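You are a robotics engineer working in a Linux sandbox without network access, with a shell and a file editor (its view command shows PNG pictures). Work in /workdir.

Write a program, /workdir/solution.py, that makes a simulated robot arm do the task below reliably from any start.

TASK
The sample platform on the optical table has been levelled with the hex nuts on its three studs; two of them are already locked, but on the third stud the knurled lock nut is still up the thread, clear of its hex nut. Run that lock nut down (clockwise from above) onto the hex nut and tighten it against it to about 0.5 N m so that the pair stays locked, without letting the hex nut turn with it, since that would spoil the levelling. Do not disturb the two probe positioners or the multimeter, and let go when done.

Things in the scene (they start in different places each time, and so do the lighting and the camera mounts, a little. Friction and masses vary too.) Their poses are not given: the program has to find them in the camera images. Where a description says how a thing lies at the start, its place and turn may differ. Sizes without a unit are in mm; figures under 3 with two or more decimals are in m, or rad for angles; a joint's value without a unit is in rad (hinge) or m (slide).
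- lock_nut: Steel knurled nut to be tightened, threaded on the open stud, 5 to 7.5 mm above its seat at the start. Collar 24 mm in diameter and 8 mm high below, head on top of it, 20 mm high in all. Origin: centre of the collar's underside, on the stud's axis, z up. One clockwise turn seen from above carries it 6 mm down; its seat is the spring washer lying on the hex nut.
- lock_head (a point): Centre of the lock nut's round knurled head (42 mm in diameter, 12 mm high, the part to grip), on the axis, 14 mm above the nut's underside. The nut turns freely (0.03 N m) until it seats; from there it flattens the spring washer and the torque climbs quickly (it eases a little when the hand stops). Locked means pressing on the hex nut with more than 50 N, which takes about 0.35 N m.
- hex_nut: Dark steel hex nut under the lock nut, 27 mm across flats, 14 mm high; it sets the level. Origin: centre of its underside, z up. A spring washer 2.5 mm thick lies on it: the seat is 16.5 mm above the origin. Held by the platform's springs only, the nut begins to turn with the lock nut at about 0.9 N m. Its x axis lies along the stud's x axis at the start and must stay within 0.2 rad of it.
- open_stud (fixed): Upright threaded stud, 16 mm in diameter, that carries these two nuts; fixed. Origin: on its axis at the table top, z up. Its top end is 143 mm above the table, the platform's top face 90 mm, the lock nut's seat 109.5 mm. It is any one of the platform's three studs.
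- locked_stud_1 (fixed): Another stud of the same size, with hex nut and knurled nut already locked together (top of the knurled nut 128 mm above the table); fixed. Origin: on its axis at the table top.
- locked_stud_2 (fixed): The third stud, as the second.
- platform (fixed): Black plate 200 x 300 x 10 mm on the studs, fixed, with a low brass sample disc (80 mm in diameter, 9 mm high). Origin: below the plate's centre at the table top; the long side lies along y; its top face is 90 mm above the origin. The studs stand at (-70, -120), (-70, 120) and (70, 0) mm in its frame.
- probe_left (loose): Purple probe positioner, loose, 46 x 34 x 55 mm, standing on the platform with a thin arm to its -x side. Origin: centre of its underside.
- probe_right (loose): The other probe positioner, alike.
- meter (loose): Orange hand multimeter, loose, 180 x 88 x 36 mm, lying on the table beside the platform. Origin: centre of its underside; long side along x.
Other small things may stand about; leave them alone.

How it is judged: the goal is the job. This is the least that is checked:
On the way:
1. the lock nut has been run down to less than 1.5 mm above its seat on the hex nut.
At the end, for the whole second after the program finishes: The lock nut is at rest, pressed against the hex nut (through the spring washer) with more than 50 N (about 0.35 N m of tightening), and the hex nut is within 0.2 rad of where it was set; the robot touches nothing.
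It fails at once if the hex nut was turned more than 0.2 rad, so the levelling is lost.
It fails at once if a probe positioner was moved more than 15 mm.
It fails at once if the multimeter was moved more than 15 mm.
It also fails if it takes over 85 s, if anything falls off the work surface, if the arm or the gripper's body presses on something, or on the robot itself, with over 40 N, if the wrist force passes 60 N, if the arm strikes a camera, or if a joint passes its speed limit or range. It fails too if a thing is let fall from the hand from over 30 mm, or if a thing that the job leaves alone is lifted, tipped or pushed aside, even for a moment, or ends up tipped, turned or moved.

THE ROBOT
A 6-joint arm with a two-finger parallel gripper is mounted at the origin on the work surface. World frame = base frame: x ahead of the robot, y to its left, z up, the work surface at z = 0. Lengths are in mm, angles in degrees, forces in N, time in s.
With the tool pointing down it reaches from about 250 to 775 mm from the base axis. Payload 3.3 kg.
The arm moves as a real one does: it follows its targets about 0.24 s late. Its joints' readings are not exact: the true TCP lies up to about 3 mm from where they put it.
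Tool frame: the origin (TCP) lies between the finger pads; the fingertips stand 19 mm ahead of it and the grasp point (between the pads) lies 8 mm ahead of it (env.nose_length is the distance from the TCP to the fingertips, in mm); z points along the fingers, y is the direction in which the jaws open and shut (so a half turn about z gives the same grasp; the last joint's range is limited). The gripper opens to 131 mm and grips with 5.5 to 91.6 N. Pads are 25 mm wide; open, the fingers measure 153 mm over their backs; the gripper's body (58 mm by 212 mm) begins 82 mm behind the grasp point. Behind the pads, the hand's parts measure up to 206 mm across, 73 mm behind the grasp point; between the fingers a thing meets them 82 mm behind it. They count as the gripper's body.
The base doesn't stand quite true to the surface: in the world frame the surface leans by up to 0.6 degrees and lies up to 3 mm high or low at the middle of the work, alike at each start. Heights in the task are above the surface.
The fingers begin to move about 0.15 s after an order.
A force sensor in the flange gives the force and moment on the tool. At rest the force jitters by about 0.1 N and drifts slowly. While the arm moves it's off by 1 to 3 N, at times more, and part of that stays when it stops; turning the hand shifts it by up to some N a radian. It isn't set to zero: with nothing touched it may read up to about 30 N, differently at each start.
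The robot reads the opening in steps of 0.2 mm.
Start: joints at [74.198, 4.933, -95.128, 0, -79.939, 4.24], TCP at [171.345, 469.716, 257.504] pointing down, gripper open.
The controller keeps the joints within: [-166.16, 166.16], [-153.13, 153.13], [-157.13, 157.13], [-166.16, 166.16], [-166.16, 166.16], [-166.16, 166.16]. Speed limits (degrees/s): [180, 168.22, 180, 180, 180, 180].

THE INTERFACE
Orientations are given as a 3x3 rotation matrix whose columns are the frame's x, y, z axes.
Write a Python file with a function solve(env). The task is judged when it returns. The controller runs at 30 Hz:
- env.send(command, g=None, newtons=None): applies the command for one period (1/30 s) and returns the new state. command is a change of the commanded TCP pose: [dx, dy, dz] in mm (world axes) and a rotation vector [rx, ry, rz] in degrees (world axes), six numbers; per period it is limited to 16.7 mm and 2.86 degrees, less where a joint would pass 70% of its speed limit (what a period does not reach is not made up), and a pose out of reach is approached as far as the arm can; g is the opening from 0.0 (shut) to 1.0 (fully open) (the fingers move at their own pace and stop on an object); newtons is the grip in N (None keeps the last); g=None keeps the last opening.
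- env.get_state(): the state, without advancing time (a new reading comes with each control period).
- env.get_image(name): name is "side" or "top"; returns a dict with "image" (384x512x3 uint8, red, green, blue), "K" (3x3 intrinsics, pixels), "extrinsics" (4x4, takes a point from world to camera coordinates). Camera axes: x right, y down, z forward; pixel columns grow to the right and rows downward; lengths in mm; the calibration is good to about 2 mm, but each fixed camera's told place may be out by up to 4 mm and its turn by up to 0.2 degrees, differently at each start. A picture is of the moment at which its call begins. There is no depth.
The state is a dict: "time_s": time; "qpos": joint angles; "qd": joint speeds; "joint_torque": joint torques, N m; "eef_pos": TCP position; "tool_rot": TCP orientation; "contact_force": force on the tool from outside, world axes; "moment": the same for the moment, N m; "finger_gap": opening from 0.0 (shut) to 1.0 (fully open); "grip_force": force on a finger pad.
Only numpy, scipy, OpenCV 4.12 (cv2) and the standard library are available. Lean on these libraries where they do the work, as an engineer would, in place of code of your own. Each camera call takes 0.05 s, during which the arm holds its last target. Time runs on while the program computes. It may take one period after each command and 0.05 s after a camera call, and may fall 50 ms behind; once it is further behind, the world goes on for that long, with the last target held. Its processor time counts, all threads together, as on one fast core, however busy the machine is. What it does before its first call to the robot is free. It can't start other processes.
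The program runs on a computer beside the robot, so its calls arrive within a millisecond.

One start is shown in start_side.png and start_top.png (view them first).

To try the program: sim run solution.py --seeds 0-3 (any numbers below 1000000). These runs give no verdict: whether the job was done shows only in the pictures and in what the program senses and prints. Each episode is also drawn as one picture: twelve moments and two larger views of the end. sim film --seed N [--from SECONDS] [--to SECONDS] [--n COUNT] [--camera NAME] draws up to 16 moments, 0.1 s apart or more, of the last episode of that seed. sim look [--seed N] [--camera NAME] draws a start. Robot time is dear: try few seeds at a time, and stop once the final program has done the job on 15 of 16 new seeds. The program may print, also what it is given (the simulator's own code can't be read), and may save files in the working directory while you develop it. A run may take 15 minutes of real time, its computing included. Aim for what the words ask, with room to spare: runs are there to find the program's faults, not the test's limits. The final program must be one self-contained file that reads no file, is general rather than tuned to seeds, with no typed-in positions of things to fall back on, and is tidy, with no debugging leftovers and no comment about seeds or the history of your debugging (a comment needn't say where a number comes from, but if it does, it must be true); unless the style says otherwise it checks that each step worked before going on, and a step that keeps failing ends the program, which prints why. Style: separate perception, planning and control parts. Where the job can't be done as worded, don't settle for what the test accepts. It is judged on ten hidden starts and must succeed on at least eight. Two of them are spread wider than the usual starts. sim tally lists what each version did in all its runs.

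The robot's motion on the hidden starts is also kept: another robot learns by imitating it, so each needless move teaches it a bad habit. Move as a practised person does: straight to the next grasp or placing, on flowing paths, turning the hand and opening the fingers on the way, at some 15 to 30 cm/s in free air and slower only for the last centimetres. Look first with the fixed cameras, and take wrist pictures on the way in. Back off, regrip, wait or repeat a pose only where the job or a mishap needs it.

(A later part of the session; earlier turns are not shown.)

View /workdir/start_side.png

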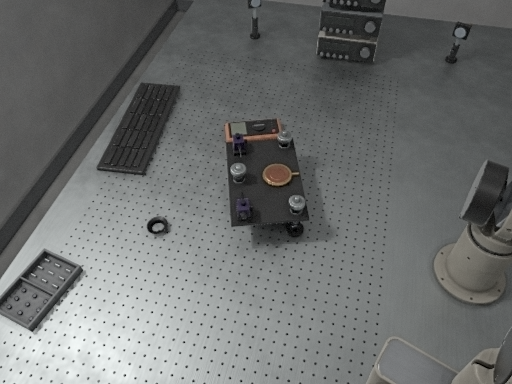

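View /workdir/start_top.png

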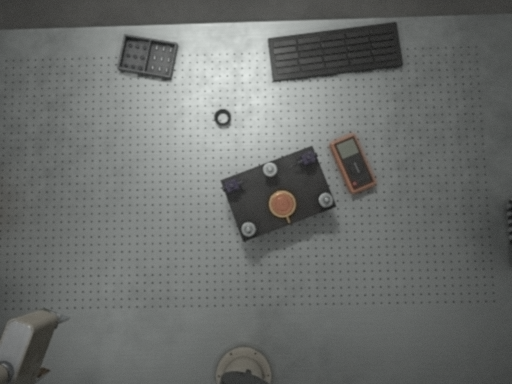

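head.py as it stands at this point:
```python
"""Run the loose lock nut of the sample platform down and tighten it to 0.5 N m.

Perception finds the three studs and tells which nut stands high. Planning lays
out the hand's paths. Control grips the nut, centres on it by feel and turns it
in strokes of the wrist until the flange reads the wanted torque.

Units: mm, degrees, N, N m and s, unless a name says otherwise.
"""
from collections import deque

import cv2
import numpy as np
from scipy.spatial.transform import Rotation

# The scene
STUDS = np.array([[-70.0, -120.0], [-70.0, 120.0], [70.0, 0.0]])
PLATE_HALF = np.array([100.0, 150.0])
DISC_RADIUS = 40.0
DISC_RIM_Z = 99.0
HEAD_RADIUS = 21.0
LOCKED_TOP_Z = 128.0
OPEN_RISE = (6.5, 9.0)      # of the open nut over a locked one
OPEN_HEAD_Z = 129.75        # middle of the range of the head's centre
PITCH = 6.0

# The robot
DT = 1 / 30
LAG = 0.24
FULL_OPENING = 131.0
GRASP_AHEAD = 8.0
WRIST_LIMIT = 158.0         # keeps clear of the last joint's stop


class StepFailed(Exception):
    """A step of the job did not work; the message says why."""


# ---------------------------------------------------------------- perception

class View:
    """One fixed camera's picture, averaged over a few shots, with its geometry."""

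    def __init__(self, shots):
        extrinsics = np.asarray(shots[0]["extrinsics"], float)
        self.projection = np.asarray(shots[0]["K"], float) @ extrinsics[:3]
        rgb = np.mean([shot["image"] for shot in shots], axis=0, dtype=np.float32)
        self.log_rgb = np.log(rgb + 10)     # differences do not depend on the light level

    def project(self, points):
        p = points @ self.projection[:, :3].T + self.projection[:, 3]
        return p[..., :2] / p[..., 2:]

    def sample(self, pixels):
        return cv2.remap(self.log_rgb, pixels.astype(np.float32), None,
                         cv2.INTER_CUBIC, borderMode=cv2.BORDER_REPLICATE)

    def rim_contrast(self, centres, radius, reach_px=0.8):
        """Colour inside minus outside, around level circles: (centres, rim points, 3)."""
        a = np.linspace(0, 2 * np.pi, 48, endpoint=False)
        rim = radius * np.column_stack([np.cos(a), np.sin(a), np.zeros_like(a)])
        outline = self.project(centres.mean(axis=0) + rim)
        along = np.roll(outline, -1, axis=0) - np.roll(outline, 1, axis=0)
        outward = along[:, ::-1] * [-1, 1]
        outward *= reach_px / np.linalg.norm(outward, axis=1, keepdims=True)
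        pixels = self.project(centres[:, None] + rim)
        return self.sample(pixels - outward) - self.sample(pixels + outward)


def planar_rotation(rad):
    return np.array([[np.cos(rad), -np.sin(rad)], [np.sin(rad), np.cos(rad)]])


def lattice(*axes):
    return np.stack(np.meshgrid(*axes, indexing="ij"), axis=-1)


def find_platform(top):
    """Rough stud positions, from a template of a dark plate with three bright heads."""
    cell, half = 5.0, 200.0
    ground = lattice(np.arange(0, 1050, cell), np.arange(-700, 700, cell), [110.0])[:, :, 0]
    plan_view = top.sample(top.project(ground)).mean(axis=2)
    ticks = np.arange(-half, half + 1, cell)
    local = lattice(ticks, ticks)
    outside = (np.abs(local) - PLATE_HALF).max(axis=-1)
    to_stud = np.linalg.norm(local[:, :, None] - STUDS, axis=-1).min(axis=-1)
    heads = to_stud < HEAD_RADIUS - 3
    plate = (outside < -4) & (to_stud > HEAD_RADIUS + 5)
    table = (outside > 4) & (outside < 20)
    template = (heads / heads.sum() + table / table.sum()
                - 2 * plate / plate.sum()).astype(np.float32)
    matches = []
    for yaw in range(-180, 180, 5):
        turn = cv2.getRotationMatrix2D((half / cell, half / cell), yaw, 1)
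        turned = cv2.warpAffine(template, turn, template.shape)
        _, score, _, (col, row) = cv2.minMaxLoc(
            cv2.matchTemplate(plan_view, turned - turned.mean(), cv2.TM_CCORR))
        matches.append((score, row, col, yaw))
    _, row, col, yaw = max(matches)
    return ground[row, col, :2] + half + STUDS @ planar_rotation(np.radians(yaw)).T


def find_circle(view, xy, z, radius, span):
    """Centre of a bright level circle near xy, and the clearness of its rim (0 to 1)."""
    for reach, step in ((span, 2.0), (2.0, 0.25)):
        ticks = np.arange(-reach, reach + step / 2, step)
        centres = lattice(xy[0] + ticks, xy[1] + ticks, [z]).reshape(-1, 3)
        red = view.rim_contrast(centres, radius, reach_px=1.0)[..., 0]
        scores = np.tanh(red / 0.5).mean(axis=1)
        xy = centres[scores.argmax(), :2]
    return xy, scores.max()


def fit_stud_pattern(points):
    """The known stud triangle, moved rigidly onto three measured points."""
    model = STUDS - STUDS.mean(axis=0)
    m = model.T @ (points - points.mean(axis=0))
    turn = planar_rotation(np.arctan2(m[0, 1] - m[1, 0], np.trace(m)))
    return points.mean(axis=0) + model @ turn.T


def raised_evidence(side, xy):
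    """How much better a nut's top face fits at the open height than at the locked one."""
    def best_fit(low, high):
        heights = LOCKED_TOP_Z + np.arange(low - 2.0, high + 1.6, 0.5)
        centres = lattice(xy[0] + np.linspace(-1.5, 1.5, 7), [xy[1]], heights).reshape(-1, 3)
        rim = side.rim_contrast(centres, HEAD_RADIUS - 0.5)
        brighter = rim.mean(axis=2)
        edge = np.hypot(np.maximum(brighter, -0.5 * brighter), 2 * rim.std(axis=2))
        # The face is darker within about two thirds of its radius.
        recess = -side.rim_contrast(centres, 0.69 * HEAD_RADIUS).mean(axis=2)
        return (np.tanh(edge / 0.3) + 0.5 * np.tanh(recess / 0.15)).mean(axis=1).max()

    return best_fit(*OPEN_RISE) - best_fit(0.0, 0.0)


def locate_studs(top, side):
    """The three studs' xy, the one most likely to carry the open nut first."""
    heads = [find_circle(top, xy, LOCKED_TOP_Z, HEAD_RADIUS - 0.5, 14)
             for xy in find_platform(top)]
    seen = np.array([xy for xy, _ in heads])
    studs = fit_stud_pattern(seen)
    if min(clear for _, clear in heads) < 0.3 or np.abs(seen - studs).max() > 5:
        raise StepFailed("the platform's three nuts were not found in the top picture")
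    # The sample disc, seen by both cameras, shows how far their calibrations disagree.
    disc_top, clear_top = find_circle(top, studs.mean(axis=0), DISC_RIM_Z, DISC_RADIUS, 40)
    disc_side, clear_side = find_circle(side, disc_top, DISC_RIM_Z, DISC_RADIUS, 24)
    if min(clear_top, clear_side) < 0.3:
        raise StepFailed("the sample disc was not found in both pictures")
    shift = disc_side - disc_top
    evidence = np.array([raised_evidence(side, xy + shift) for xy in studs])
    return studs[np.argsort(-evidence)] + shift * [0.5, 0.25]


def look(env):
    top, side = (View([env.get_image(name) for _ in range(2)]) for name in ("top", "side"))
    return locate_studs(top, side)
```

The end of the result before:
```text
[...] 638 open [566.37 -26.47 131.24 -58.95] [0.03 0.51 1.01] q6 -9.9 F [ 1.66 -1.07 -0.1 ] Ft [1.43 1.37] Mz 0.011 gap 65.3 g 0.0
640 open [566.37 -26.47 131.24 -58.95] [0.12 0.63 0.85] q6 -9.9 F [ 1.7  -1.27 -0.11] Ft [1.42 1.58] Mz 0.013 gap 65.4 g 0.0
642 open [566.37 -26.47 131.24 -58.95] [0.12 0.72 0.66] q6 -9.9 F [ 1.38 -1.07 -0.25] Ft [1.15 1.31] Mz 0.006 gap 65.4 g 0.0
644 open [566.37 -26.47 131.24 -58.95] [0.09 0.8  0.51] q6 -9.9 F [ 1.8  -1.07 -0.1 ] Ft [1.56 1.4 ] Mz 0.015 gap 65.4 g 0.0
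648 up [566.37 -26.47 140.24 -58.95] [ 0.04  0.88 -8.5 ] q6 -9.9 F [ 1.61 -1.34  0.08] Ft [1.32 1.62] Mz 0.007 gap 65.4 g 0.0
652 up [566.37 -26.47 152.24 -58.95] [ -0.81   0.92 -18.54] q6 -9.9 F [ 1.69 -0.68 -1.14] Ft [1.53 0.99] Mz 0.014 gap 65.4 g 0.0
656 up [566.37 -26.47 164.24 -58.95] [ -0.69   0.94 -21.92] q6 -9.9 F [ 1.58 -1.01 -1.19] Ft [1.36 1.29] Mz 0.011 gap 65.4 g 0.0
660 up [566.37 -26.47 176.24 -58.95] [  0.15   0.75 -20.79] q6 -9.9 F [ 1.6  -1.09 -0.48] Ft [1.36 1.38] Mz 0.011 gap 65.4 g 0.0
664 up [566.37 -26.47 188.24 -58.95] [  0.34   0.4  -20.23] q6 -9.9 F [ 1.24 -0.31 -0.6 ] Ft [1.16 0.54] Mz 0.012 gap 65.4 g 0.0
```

```bash
cd /workdir; python3 - <<'E'
h=open('head.py').read()
h=h.replace("DISC_RIM_Z","DISC_TOP_Z").replace("from scipy.spatial.transform import Rotation\n","").replace("from collections import deque\n\n","")
h=h.replace("PITCH = 6.0\n","""PITCH = 6.0
TURN_TO_SEAT = (300.0, 450.0)
NUT_DRAG = 0.0023           # N m per degree/s while the nut turns
""")
h=h.replace("LAG = 0.24\n","")
h=h.replace("""last joint's stop
""","""last joint's stop

# The job
TARGET_TORQUE = 0.5
TORQUE_TOLERANCE = 0.04
FREE_TORQUE_LIMIT = 0.25    # a nut that takes more is not running free
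TIGHTENING_TURN = 75.0      # wrist travel kept in hand for flattening the washer
TOUCH_GRIP, RUNNING_GRIP, TIGHTENING_GRIP = 8.0, 14.0, 25.0
APPROACH_OPENING, REGRIP_OPENING = 68.0, 56.0
TRAVEL_SPEED, FINAL_SPEED, ACCELERATION = 280.0, 70.0, 700.0
TURN_RATE, SEEK_RATE, TURN_ACCELERATION = 84.0, 55.0, 400.0
LIFT = 70.0
BUMP_FORCE, FORCE_LIMIT = 20.0, 45.0
""")
t='''
# ------------------------------------------------------------------ planning
# The hand points down throughout, so a pose is [x, y, z, yaw]. The last joint's
# angle grows as the yaw falls, that is, as the hand turns clockwise from above.

def timed(path, along, top_speed, acceleration):
    """One pose per period along a path, from rest to rest, within the speed limits."""
    middle = (along[1:] + along[:-1]) / 2
    ramp = np.sqrt(2 * acceleration * np.minimum(middle, along[-1] - middle))
    limit = np.broadcast_to(top_speed, along.shape)[1:]
    times = np.r_[0, np.cumsum(np.diff(along) / np.minimum(ramp, limit))]
    ticks = np.linspace(0, times[-1], int(times[-1] / DT) + 2)[1:]
    return np.column_stack([np.interp(ticks, times, column) for column in path.T])


def plan_approach(pose, wrist, stud_xy):
    """One curve that ends straight down on the nut, winding the wrist back on the way."""
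    start = pose[:3]
    goal = np.r_[stud_xy, OPEN_HEAD_Z + GRASP_AHEAD]
    above = goal + [0, 0, 120]
    u = np.linspace(0, 1, 400)[:, None]
    curve = (1 - u) ** 3 * start + 3 * u * (1 - u) * above + u ** 3 * goal
    along = np.r_[0, np.cumsum(np.linalg.norm(np.diff(curve, axis=0), axis=1))]
    base_swing = np.degrees(np.arctan2(goal[1], goal[0]) - np.arctan2(start[1], start[0]))
    turn = base_swing + wrist + WRIST_LIMIT
    in_air = along[-1] - 20
    yaw = pose[3] + turn * np.minimum(along / in_air, 1)
    cruise = min(TRAVEL_SPEED, TURN_RATE * in_air / max(abs(turn), 1))
    braking = np.sqrt(FINAL_SPEED ** 2 + ACCELERATION * np.maximum(in_air - along, 0))
    return timed(np.column_stack([curve, yaw]), along, np.minimum(cruise, braking), ACCELERATION)


def plan_rewind(pose, axis_xy, turned):
    """Wind the open hand back by what the nut may still need, and onto the stud's axis."""
    back = np.clip(TURN_TO_SEAT[1] + TIGHTENING_TURN - turned, 2 * TIGHTENING_TURN, turned)
    goal = np.r_[axis_xy, pose[2], pose[3] + back]
    return timed(np.linspace(pose, goal, 400), np.linspace(0, back, 400),
                 TURN_RATE, TURN_ACCELERATION)


def plan_lift(pose):
    return timed(np.linspace(pose, pose + [0, 0, LIFT, 0], 200), np.linspace(0, LIFT, 200),
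                 TRAVEL_SPEED, ACCELERATION)


def running_rate(torque):
    """Turning rate for a nut that is still clear of its seat; zero ends the stroke."""
    return TURN_RATE if torque < FREE_TORQUE_LIMIT else 0.0


def tightening_rate(torque):
    """Slows as the torque climbs and stops a little early, since the arm follows late."""
    stop = TARGET_TORQUE - 0.03
    if torque >= stop:
        return 0.0
    return np.interp(torque, [0.07, 0.14, 0.3, stop], [SEEK_RATE, 25.0, 14.0, 6.0])


def orbit_centre(track):
    """The stud's axis, from the [x, y, wrist] track of a hand that turned the nut.

    A hand that holds the nut off centre is carried round the stud in a circle.
    """
    x, y, wrist = np.transpose(track)
    basis = np.column_stack([np.ones_like(x), np.exp(-1j * np.radians(wrist))])
    centre = np.linalg.lstsq(basis, x + 1j * y, rcond=None)[0][0]
    return np.array([centre.real, centre.imag])


# ------------------------------------------------------------------- control

class Arm:
    """The robot, with its commanded pose and its force sensor's zero."""

    def __init__(self, env):
        self.env = env
        self.state = env.get_state()
        self.pose = np.r_[self.state["eef_pos"], 0.0]
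        self.fingers = (None, None)
        self.set_zero([self.state])

    @staticmethod
    def raw_load(state):
        return np.r_[state["contact_force"], state["moment"][2]]

    def set_zero(self, free_states):
        """Zero the sensor on untouched readings, as a curve over the wrist angles they span."""
        wrist = np.radians([state["qpos"][5] for state in free_states])
        loads = [self.raw_load(state) for state in free_states]
        self.zero = np.polyfit(wrist, loads, 3 if np.ptp(wrist) > 1 else 0)

    @property
    def load(self):
        return self.raw_load(self.state) - np.polyval(self.zero, np.radians(self.wrist))

    @property
    def force(self):
        return self.load[:3]

    @property
    def torque(self):
        """The nut's resistance to clockwise turning, without the part due to speed."""
        return self.load[3] - NUT_DRAG * self.state["qd"][5]

    @property
    def wrist(self):
        return self.state["qpos"][5]

    @property
    def gap(self):
        return self.state["finger_gap"] * FULL_OPENING

    def set_fingers(self, opening, newtons=None):
        self.fingers = (opening / FULL_OPENING, newtons)

    def step_to(self, pose):
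        change = pose - self.pose
        self.state = self.env.send([*change[:3], 0.0, 0.0, change[3]], *self.fingers)
        self.pose = pose
        return self.state

    def screw_step(self, degrees):
        """One period down the thread's helix, giving way to the forces from the stud."""
        force = self.force
        size = np.linalg.norm(force)
        if size > FORCE_LIMIT:
            raise StepFailed(f"the stud pushed on the hand with {size:.0f} N")
        mm_per_newton, dead_band = 0.02, 2.0
        give = mm_per_newton * force * (1 - dead_band / max(size, dead_band))
        self.step_to(self.pose + np.r_[give, 0] - [0, 0, PITCH * degrees / 360, degrees])

    def hold_until(self, done, failure, seconds=1.5):
        deadline = self.state["time_s"] + seconds
        while not done():
            if self.step_to(self.pose)["time_s"] > deadline:
                raise StepFailed(failure)


def approach(arm, stud_xy):
    """Bring the open fingers down around the nut's head."""
    arm.set_fingers(APPROACH_OPENING)
    for pose in plan_approach(arm.pose, arm.wrist, stud_xy):
        state = arm.step_to(pose)
        if state["eef_pos"][2] > OPEN_HEAD_Z + LIFT:
            arm.set_zero([state])
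        elif np.linalg.norm(arm.force) > BUMP_FORCE:
            raise StepFailed("the fingers met something on the way down to the nut")
    arm.hold_until(lambda: np.linalg.norm(arm.state["eef_pos"] - arm.pose[:3]) < 5,
                   "the hand did not reach the nut")


def grip(arm, newtons, rezero=False):
    """Close lightly, let the head centre the hand between the pads, then grip firmly."""
    arm.set_fingers(0.0, TOUCH_GRIP)
    before_touch = [arm.step_to(arm.pose) for _ in range(5)]    # the fingers start late
    if rezero:
        arm.set_zero(before_touch)
    for _ in range(round(2.5 / DT)):
        arm.screw_step(0.0)
        if arm.state["grip_force"] > TOUCH_GRIP / 2 and abs(arm.gap - 2 * HEAD_RADIUS) < 2:
            arm.set_fingers(0.0, newtons)
            return
    raise StepFailed(f"the fingers closed to {arm.gap:.1f} mm, which is not the nut's head")


def stroke(arm, rate_for_torque):
    """Turn clockwise until the rate law says stop or the wrist's travel is used up.

    Returns the angle turned and the hand's [x, y, wrist] track.
    """
    room = WRIST_LIMIT - arm.wrist
    turned, rate, track = 0.0, 0.0, []
    while turned < room - 0.01:
        braking = np.sqrt(2 * TURN_ACCELERATION * (room - turned))
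        rate = min(rate_for_torque(arm.torque), rate + TURN_ACCELERATION * DT, braking)
        if rate == 0:
            break
        step = min(rate * DT, room - turned)
        arm.screw_step(step)
        turned += step
        track.append([*arm.state["eef_pos"][:2], arm.wrist])
        if arm.gap < 2 * HEAD_RADIUS - 4:
            raise StepFailed("the nut slipped out of the fingers")
    return turned, track


def resting_torque(arm):
    """The torque once the hand has caught up with its target."""
    readings = []
    for _ in range(10):
        arm.screw_step(0.0)
        readings.append(arm.torque)
    return np.mean(readings[-3:])


def release(arm):
    arm.set_fingers(max(REGRIP_OPENING, arm.gap))
    arm.hold_until(lambda: arm.gap > 2 * HEAD_RADIUS + 2, "the fingers did not open")


def withdraw(arm):
    release(arm)
    for pose in plan_lift(arm.pose):
        arm.step_to(pose)
    arm.hold_until(lambda: arm.state["eef_pos"][2] > arm.pose[2] - 10, "the hand did not rise")


def start_open_nut(arm, studs):
    """Give the open nut its first stroke; returns the angle turned and the stud's axis."""
    for tried, stud_xy in enumerate(studs):
        if tried:
            print("That nut is already locked; trying the next stud.")
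            withdraw(arm)
        approach(arm, stud_xy)
        grip(arm, RUNNING_GRIP, rezero=True)
        turned, track = stroke(arm, running_rate)
        if turned > 90:
            return turned, orbit_centre(track)
    raise StepFailed("none of the three nuts turns freely")


def tighten(arm, axis_xy, turned):
    """Regrip and turn on to the target torque; returns the whole turn and the torque."""
    for _ in range(3):
        release(arm)
        arm.set_zero([arm.step_to(pose) for pose in plan_rewind(arm.pose, axis_xy, turned)])
        grip(arm, TIGHTENING_GRIP)
        for _ in range(3):
            turned += stroke(arm, tightening_rate)[0]
            torque = resting_torque(arm)
            if torque > TARGET_TORQUE - TORQUE_TOLERANCE:
                if turned < TURN_TO_SEAT[0]:
                    raise StepFailed(f"the nut bound after {turned:.0f} degrees, above its seat")
                return turned, torque
            if arm.wrist > WRIST_LIMIT - 5:
                break
    raise StepFailed(f"the torque was only {torque:.2f} N m after {turned:.0f} degrees")


def solve(env):
    try:
        studs = look(env)
        arm = Arm(env)
        try:
            turned, axis_xy = start_open_nut(arm, studs)
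            turned, torque = tighten(arm, axis_xy, turned)
        finally:
            withdraw(arm)
        print(f"Lock nut turned {turned:.0f} degrees and tightened to {torque:.2f} N m.")
    except StepFailed as failure:
        print(f"Stopped: {failure}.")
'''
open('solution.py','w').write(h+t)
E
cat > wrap.txt <<'E'

_solve=solve;_oc=orbit_centre;_look=look;_I={}
def look(env):
    _I['s']=_look(env);return _I['s']
def orbit_centre(t):
    c=_oc(t);print('seen',_I['s'][0].round(1),'felt-seen',(c-_I['s'][0]).round(1));return c
def solve(env):
    import pickle
    log=[]
    class W:
        def __getattr__(s,k):return getattr(env,k)
        def send(s,c,g=None,n=None):
            r=env.send(c,g,n);log.append((c,g,n,r));return r
    _solve(W());k=int(_I['s'][0][0]*10);pickle.dump(log,open(f'data/l{k}.pkl','wb'));print('log',k)
E
cat > pl.py <<'E'
import pickle,numpy as np,sys
np.set_printoptions(precision=1,suppress=True,linewidth=200)
L=pickle.load(open(f'data/l{sys.argv[1]}.pkl','rb'));k=[l[1] for l in L].index(0.)+3;f0=L[k][3]['contact_force'];m0=L[k][3]['moment']
for i,(c,g,n,s) in list(enumerate(L))[::int(sys.argv[2])]:
    print('%.2f'%s['time_s'],'v%.0f w%.0f'%(np.linalg.norm(c[:3])*30,c[5]*30),s['eef_pos'],'q6 %.1f %.0f'%(s['qpos'][5],s['qd'][5]),s['contact_force']-f0,'Mz %.3f gap %.1f g %.0f'%((s['moment']-m0)[2],s['finger_gap']*131,s['grip_force']))
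E
cat solution.py wrap.txt > dev.py; sim run dev.py --seeds 3,21,36 | tee r.txt; python3 pl.py $(awk '/log/{print $2}' r.txt | sed -n 2p) 5
```

```text
seed 3: ran (16.6 s)
  peaks (forces smoothed over 0.04 s; joint_speed as a share of its limit): {'wrist_N': 14.85, 'joint_speed': 0.47}
  printed:
    seen [565.8 -28. ] felt-seen [-1.5  0.1]
    Lock nut turned 418 degrees and tightened to 0.52 N m.
    log 5658
seed 21: ran (18.73 s)
  peaks (forces smoothed over 0.04 s; joint_speed as a share of its limit): {'wrist_N': 20.59, 'joint_speed': 0.47}
  printed:
    seen [600.1  63.6] felt-seen [-1.7 -4.2]
    Lock nut turned 499 degrees and tightened to 0.51 N m.
    log 6001
seed 36: ran (17.83 s)
  peaks (forces smoothed over 0.04 s; joint_speed as a share of its limit): {'wrist_N': 16.16, 'joint_speed': 0.47}
  printed:
    seen [710.3 -84.5] felt-seen [0.2 3.2]
    Lock nut turned 442 degrees and tightened to 0.50 N m.
    log 7103
seed 3 drawn, picture: /workdir/pics/film_45_3.png
seed 21 drawn, picture: /workdir/pics/film_45_21.png
seed 36 drawn, picture: /workdir/pics/film_45_36.png
3 run
0.23 v55 w8 [171.3 469.5 257.1] q6 4.2 -0 [ 1.6 -1.  -0.1] Mz -0.307 gap 131.1 g 0
0.40 v151 w23 [171.9 469.2 257.1] q6 3.7 -10 [ 0.6 -0.3 -0.5] Mz -0.316 gap 126.0 g 0
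0.57 v266 w41 [181.3 460.6 257. ] q6 0.2 -33 [ 0.5 -0.4  0.5] Mz -0.340 gap 90.4 g 0
0.73 v278 w42 [202.8 440.5 257.2] q6 -7.4 -58 [-0.6  0.2 -0.2] Mz -0.332 gap 69.0 g 0
0.90 v278 w42 [233.  412.3 257.5] q6 -18.2 -70 [1.7 0.2 0.4] Mz -0.335 gap 68.0 g 0
1.07 v278 w42 [265.9 381.5 257.6] q6 -30.3 -74 [ 1.5  0.1 -0.8] Mz -0.333 gap 68.0 g 0
1.23 v278 w42 [299.4 350.  257.6] q6 -43.0 -76 [ 0.1 -0.2 -0.4] Mz -0.330 gap 68.0 g 0
1.40 v278 w42 [332.5 317.9 257.5] q6 -55.8 -77 [ 0.7  0.  -0.3] Mz -0.314 gap 68.0 g 0
1.57 v278 w42 [364.6 284.9 257.1] q6 -68.6 -76 [-0.5 -1.   0.9] Mz -0.301 gap 68.0 g 0
1.73 v278 w42 [398.2 253.5 256.7] q6 -81.3 -75 [ 1.  -0.3 -0.1] Mz -0.280 gap 68.0 g 0
1.90 v278 w42 [431.7 221.9 255.8] q6 -93.7 -74 [ 1.2 -0.9 -1. ] Mz -0.252 gap 68.0 g 0
2.07 v278 w42 [465.3 190.4 254.2] q6 -105.9 -72 [-0.1 -0.4  0.4] Mz -0.204 gap 68.0 g 0
2.23 v278 w42 [498.9 158.9 251.3] q6 -117.7 -70 [-0.1  0.1  1. ] Mz -0.182 gap 68.0 g 0
2.40 v250 w38 [532.3 127.6 245.8] q6 -129.2 -67 [-1.7  0.4  1.7] Mz -0.142 gap 68.0 g 0
2.57 v193 w29 [563.7  98.4 233.7] q6 -139.7 -57 [-0.3 -1.2  1.5] Mz -0.103 gap 68.0 g 0
2.73 v135 w21 [584.8  77.8 211.4] q6 -147.9 -41 [ 0.8 -1.5 -0.1] Mz -0.062 gap 68.0 g 0
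2.90 v77 w12 [596.2  68.9 189. ] q6 -153.5 -27 [ 1.  -1.1 -0.6] Mz -0.033 gap 68.0 g 0
3.07 v70 w0 [599.2  65.9 169.9] q6 -156.9 -13 [-0.7  0.2 -0.5] Mz -0.012 gap 68.0 g 0
3.23 v25 w0 [600.1  64.8 154.6] q6 -158.2 -4 [ 0.7 -0.6  0.5] Mz 0.011 gap 68.0 g 0
3.40 v0 w0 [599.9  64.2 143.3] q6 -158.6 -1 [-0.4 -0.7 -0.4] Mz -0.005 gap 68.0 g 0
3.57 v0 w0 [600.2  64.  139.7] q6 -158.7 -0 [0. 0. 0.] Mz 0.000 gap 68.0 g 0
3.73 v7 w0 [600.3  62.4 139. ] q6 -158.7 -0 [ -6.7 -12.5   4.5] Mz -0.069 gap 47.7 g 8
3.90 v9 w-40 [600.3  59.3 138.9] q6 -158.7 -0 [-9.2 -9.8 11.2] Mz -0.017 gap 41.7 g 14
4.07 v9 w-84 [600.3  59.2 138.9] q6 -156.2 34 [-7.5 -8.3 14.1] Mz 0.124 gap 41.7 g 14
4.23 v8 w-84 [600.2  58.9 138.7] q6 -147.5 66 [-3.8 -6.6 14.9] Mz 0.141 gap 41.7 g 14
4.40 v3 w-84 [599.8  58.6 138.6] q6 -135.1 79 [ 4.1 -5.8  2.2] Mz 0.088 gap 41.7 g 14
4.57 v4 w-84 [599.6  58.3 138.5] q6 -121.6 82 [ 5.1 -4.6 -1.6] Mz 0.024 gap 41.7 g 14
4.73 v3 w-84 [599.3  58.  138.2] q6 -107.8 83 [ 2.6 -4.1 -4. ] Mz -0.029 gap 41.7 g 14
4.90 v3 w-84 [599.   57.8 138. ] q6 -93.9 84 [-1.8 -3.7 -2.6] Mz -0.078 gap 41.7 g 14
5.07 v2 w-84 [598.7  57.7 137.7] q6 -79.9 84 [-4.9 -3.5 -0.1] Mz -0.083 gap 41.7 g 14
5.23 v3 w-84 [598.3  57.7 137.5] q6 -65.9 84 [-8.4 -3.9  3.1] Mz -0.092 gap 41.7 g 14
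5.40 v5 w-84 [597.9  57.8 137.2] q6 -51.9 84 [-9.5 -1.2 10.5] Mz -0.056 gap 41.7 g 14
5.57 v3 w-84 [597.5  58.  137. ] q6 -38.0 84 [-3.2  0.7  3.1] Mz -0.020 gap 41.7 g 14
5.73 v3 w-84 [597.1  58.3 136.8] q6 -24.0 84 [ 3.9  1.9 -3.1] Mz 0.037 gap 41.7 g 14
5.90 v3 w-84 [596.8  58.6 136.6] q6 -10.0 84 [ 3.1  2.5 -5.1] Mz 0.106 gap 41.7 g 14
6.07 v4 w-84 [596.7  59.  136.4] q6 4.1 84 [ 1.2  4.8 -5.9] Mz 0.205 gap 41.7 g 14
6.23 v6 w-84 [596.8  59.4 136.2] q6 18.1 84 [ 1.6  6.4 -8. ] Mz 0.306 gap 41.7 g 14
6.40 v7 w-84 [596.9  59.8 136. ] q6 32.1 84 [ 0.6  8.5 -9.6] Mz 0.389 gap 41.7 g 14
6.57 v0 w0 [597.1  60.1 135.7] q6 46.2 84 [ 1.9  9.5 -9.8] Mz 0.464 gap 41.7 g 14
6.73 v0 w0 [597.4  59.8 135.7] q6 57.2 42 [-0.5 -0.5 -1.5] Mz 0.284 gap 46.7 g 0
6.90 v0 w66 [597.5  59.3 135.8] q6 60.9 2 [ 0.9 -2.2 -0.2] Mz 0.303 gap 55.8 g 0
7.07 v1 w84 [597.6  59.1 135.8] q6 57.2 -47 [ 1.1 -2.8 -1. ] Mz 0.282 gap 56.0 g 0
7.23 v1 w84 [597.6  59.2 135.9] q6 46.9 -72 [ 1.7 -1.7 -0.2] Mz 0.241 gap 56.0 g 0
7.40 v1 w84 [597.6  59.1 135.9] q6 34.0 -80 [ 2.1 -2.9  0.4] Mz 0.155 gap 56.0 g 0
7.57 v1 w84 [597.6  59.1 135.8] q6 20.4 -83 [ 1.9 -1.8  0.7] Mz 0.083 gap 56.0 g 0
7.73 v1 w84 [597.6  59.1 135.8] q6 6.5 -84 [ 2.2 -1.7 -0.3] Mz -0.005 gap 56.0 g 0
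7.90 v1 w84 [597.6  59.1 135.8] q6 -7.5 -83 [ 2.1 -1.   0.2] Mz -0.102 gap 56.0 g 0
8.07 v1 w84 [597.6  59.1 135.8] q6 -21.4 -84 [ 1.5 -2.  -0.5] Mz -0.173 gap 56.0 g 0
8.23 v1 w84 [597.6  59.1 135.8] q6 -35.4 -84 [ 2.8 -1.4 -0.4] Mz -0.228 gap 56.0 g 0
8.40 v1 w84 [597.6  59.2 135.8] q6 -49.3 -84 [ 2.6 -1.3  0.1] Mz -0.286 gap 56.0 g 0
8.57 v1 w84 [597.6  59.2 135.8] q6 -63.3 -84 [ 3.  -0.6 -0.3] Mz -0.319 gap 56.0 g 0
8.73 v1 w84 [597.6  59.1 135.8] q6 -77.2 -83 [ 1.  -0.4 -1. ] Mz -0.335 gap 56.0 g 0
8.90 v1 w84 [597.6  59.1 135.9] q6 -91.2 -84 [ 1.  -0.6  0.4] Mz -0.315 gap 56.0 g 0
9.07 v1 w84 [597.6  59.2 135.9] q6 -105.1 -84 [ 1.3 -1.1  0.2] Mz -0.276 gap 56.0 g 0
9.23 v1 w84 [597.6  59.2 135.9] q6 -119.1 -84 [ 1.   1.1 -0.3] Mz -0.218 gap 56.0 g 0
9.40 v0 w79 [597.6  59.1 135.9] q6 -133.0 -84 [ 0.7 -0.1 -0.5] Mz -0.156 gap 56.0 g 0
9.57 v0 w15 [597.6  59.1 135.9] q6 -146.4 -70 [ 1.  -0.2 -0.1] Mz -0.072 gap 56.0 g 0
9.73 v0 w0 [597.6  59.1 135.8] q6 -154.8 -31 [-0.   0.2  0.3] Mz -0.022 gap 55.2 g 0
9.90 v4 w-27 [597.7  59.4 135.9] q6 -157.9 -9 [0.  7.6 2.6] Mz -0.052 gap 41.5 g 25
10.07 v4 w-55 [597.8  59.4 135.9] q6 -157.2 21 [0.2 8.5 2.6] Mz 0.066 gap 41.5 g 25
10.23 v4 w-55 [597.7  59.5 135.8] q6 -151.5 44 [ 2.1  7.4 -1.8] Mz 0.078 gap 41.5 g 25
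10.40 v5 w-55 [597.8  59.6 135.8] q6 -143.3 52 [ 2.3  5.2 -8.2] Mz 0.050 gap 41.5 g 25
10.57 v3 w-55 [597.9  59.8 135.6] q6 -134.3 54 [ 2.3  3.4 -5.2] Mz 0.006 gap 41.5 g 25
10.73 v1 w-55 [598.   59.9 135.4] q6 -125.2 55 [ 1.5  2.  -0.2] Mz -0.036 gap 41.5 g 25
10.90 v1 w-55 [598.1  60.  135.2] q6 -116.0 55 [1.4 1.5 0.4] Mz -0.084 gap 41.5 g 25
11.07 v1 w-55 [598.2  60.  135.1] q6 -106.9 55 [1.4 1.5 0.2] Mz -0.122 gap 41.5 g 25
11.23 v1 w-55 [598.3  60.1 134.9] q6 -97.7 55 [ 1.3  1.4 -1.3] Mz -0.143 gap 41.5 g 25
11.40 v1 w-55 [598.5  60.1 134.8] q6 -88.5 55 [ 2.2  1.3 -1.2] Mz -0.171 gap 41.5 g 25
11.57 v1 w-55 [598.6  60.1 134.6] q6 -79.4 55 [ 2.6  0.8 -1.6] Mz -0.173 gap 41.5 g 25
11.73 v1 w-55 [598.7  60.1 134.5] q6 -70.2 55 [ 3.   0.1 -2.6] Mz -0.163 gap 41.5 g 25
11.90 v1 w-55 [598.8  60.  134.3] q6 -61.0 55 [ 3.  -0.6 -2.9] Mz -0.154 gap 41.5 g 25
12.07 v1 w-55 [598.9  60.  134.2] q6 -51.9 55 [ 3.6 -0.4 -1.5] Mz -0.131 gap 41.5 g 25
12.23 v1 w-55 [599.   59.9 134. ] q6 -42.7 55 [ 3.5 -1.2 -2. ] Mz -0.105 gap 41.5 g 25
12.40 v1 w-55 [599.1  59.8 133.9] q6 -33.5 55 [ 4.3 -2.3 -2.5] Mz -0.077 gap 41.5 g 25
12.57 v1 w-55 [599.1  59.7 133.7] q6 -24.4 55 [ 4.3 -2.5 -1.9] Mz -0.019 gap 41.5 g 25
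12.73 v1 w-55 [599.2  59.6 133.6] q6 -15.2 55 [ 3.9 -3.1 -1.1] Mz 0.019 gap 41.5 g 25
12.90 v1 w-55 [599.2  59.5 133.4] q6 -6.0 55 [ 3.8 -4.4 -1.7] Mz 0.078 gap 41.5 g 25
13.07 v2 w-55 [599.2  59.4 133.2] q6 3.1 55 [ 3.1 -4.9 -1.4] Mz 0.138 gap 41.5 g 25
13.23 v2 w-55 [599.2  59.3 133.1] q6 12.3 55 [ 2.5 -6.1 -0.8] Mz 0.205 gap 41.5 g 25
13.40 v2 w-55 [599.2  59.2 132.9] q6 21.4 55 [ 2.8 -5.7 -1.1] Mz 0.242 gap 41.5 g 25
13.57 v3 w-55 [599.2  59.2 132.8] q6 30.6 55 [ 1.5 -7.7 -1.4] Mz 0.306 gap 41.5 g 25
13.73 v3 w-55 [599.2  59.1 132.7] q6 39.7 55 [ 0.5 -8.1 -2.1] Mz 0.370 gap 41.5 g 25
13.90 v3 w-55 [599.1  59.  132.5] q6 48.8 55 [ 0.1 -8.4 -0.7] Mz 0.419 gap 41.5 g 25
14.07 v3 w-55 [599.   59.  132.4] q6 58.0 55 [-1.2 -8.7  1. ] Mz 0.485 gap 41.5 g 25
14.23 v4 w-51 [598.9  58.9 132.3] q6 67.1 55 [-2.4 -8.5  5.5] Mz 0.559 gap 41.5 g 25
14.40 v5 w-42 [598.9  58.8 132.3] q6 76.0 51 [-4.1 -8.7  7.9] Mz 0.607 gap 41.5 g 25
14.57 v6 w-34 [598.8  58.7 132.2] q6 84.0 45 [-5.3 -5.9 11.8] Mz 0.654 gap 41.5 g 25
14.73 v8 w-25 [598.7  58.7 132.2] q6 90.9 38 [-6.8 -5.  14. ] Mz 0.702 gap 41.5 g 25
14.90 v5 w-20 [598.6  58.6 132.2] q6 96.4 29 [-1.5 -2.3  5.8] Mz 0.771 gap 41.5 g 25
15.07 v1 w-17 [598.5  58.6 132.3] q6 100.6 22 [ 3.5 -2.5 -2.2] Mz 0.826 gap 41.5 g 25
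15.23 v2 w-14 [598.4  58.6 132.3] q6 103.9 18 [ 3.9 -1.9 -3.5] Mz 0.857 gap 41.5 g 25
15.40 v5 w-12 [598.3  58.6 132.3] q6 106.7 15 [  7.5  -0.8 -11.7] Mz 0.882 gap 41.5 g 25
15.57 v8 w-11 [598.3  58.6 132.3] q6 109.0 13 [  8.3   0.1 -13.7] Mz 0.921 gap 41.5 g 25
15.73 v8 w-11 [598.3  58.6 132.3] q6 111.1 12 [  8.1   0.3 -13.1] Mz 0.934 gap 41.5 g 25
15.90 v7 w-10 [598.3  58.6 132.3] q6 113.0 11 [  5.9   0.3 -13.2] Mz 0.960 gap 41.5 g 25
16.07 v2 w-9 [598.3  58.6 132.2] q6 114.8 10 [-3.5  0.   2.7] Mz 0.992 gap 41.5 g 25
16.23 v9 w0 [598.5  58.6 132.1] q6 116.4 9 [-11.2  -2.2  10.3] Mz 1.027 gap 41.5 g 25
16.40 v8 w0 [598.5  58.6 132.2] q6 117.4 4 [-10.2  -2.2   9.2] Mz 1.067 gap 41.5 g 25
16.57 v0 w0 [598.4  58.6 132.2] q6 117.7 1 [-9.2 -2.2  8.5] Mz 1.046 gap 41.5 g 25
16.73 v19 w0 [598.5  58.7 132.1] q6 118.0 0 [ 0.4 -1.7  0.2] Mz 0.401 gap 51.2 g 0
16.90 v127 w0 [598.6  59.  132.4] q6 118.0 0 [ 0.1 -2.  -0.8] Mz 0.401 gap 56.0 g 0
17.07 v192 w0 [598.3  59.  143. ] q6 118.0 0 [-0.5 -1.8 -1.1] Mz 0.389 gap 56.0 g 0
17.23 v83 w0 [599.6  59.3 168.6] q6 118.0 0 [ 0.3 -1.6  0.9] Mz 0.389 gap 56.0 g 0
17.40 v0 w0 [600.4  59.4 191.7] q6 118.0 -0 [-0.1 -2.2 -0.1] Mz 0.399 gap 56.0 g 0
```

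```bash
cd /workdir; cat > pb.py <<'E'
import pickle,numpy as np,sys
np.set_printoptions(precision=3,suppress=True,linewidth=200)
for k in sys.argv[1:]:
    L=pickle.load(open(f'data/l{k}.pkl','rb'));S=[l[3] for l in L]
    y=np.unwrap([np.arctan2(s['tool_rot'][1,0],s['tool_rot'][0,0]) for s in S]);M=np.array([np.r_[s['contact_force'],s['moment'][2]] for s in S])
    free=np.array([s['finger_gap']*131>53 and s['grip_force']<.1 for s in S]);i=np.arange(len(S));k0=np.argmin(free);k1=len(S)-np.argmin(free[::-1])
    A=np.c_[1+0*y,np.cos(y),np.sin(y)];app=i<k0;rew=free&(i>k0)&(i<k1);end=i>=k1
    c=np.linalg.lstsq(A[free],M[free],rcond=None)[0];print(k,'coef',c[:,3],'rms',(A@c-M)[free].std(0))
    for n,m in(('app',app),('rew',rew),('both',app|rew)):
        d=np.linalg.lstsq(A[m],M[m],rcond=None)[0];print('  ',n,round(np.degrees(np.ptp(y[m]))),'max err',abs(A@(d-c)).max(0),'end',(A@d-M)[end].mean(0))
E
python3 pb.py 5658 6001 7103
```

View /workdir/pics/film_45_21.png

```text
5658 coef [-0.002  0.    -0.035] rms [0.563 0.62  0.716 0.004]
   app 89 max err [1.077 3.028 2.388 0.012] end [-0.945  2.925 -2.012 -0.012]
   rew 203 max err [0.144 0.397 0.342 0.002] end [ 0.246 -0.195  0.587 -0.   ]
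   both 315 max err [0.061 0.044 0.155 0.   ] end [ 0.193 -0.139  0.492 -0.001]
6001 coef [-0.002 -0.033 -0.367] rms [0.647 0.602 0.626 0.007]
   app 98 max err [1.894 0.357 0.148 0.031] end [-1.139 -0.353  0.247  0.028]
   rew 216 max err [0.405 0.441 0.087 0.007] end [ 0.234  0.409  0.23  -0.004]
   both 220 max err [0.156 0.036 0.169 0.001] end [ 0.297 -0.068  0.323  0.001]
7103 coef [ 0.013  0.06  -0.058] rms [0.581 0.604 0.607 0.005]
   app 85 max err [0.954 0.54  2.362 0.007] end [-0.736 -0.634  2.667  0.004]
   rew 202 max err [0.375 0.33  0.147 0.004] end [ 0.234 -0.202  0.419 -0.002]
   both 316 max err [0.053 0.093 0.142 0.   ] end [ 0.169 -0.3    0.455 -0.001]
```

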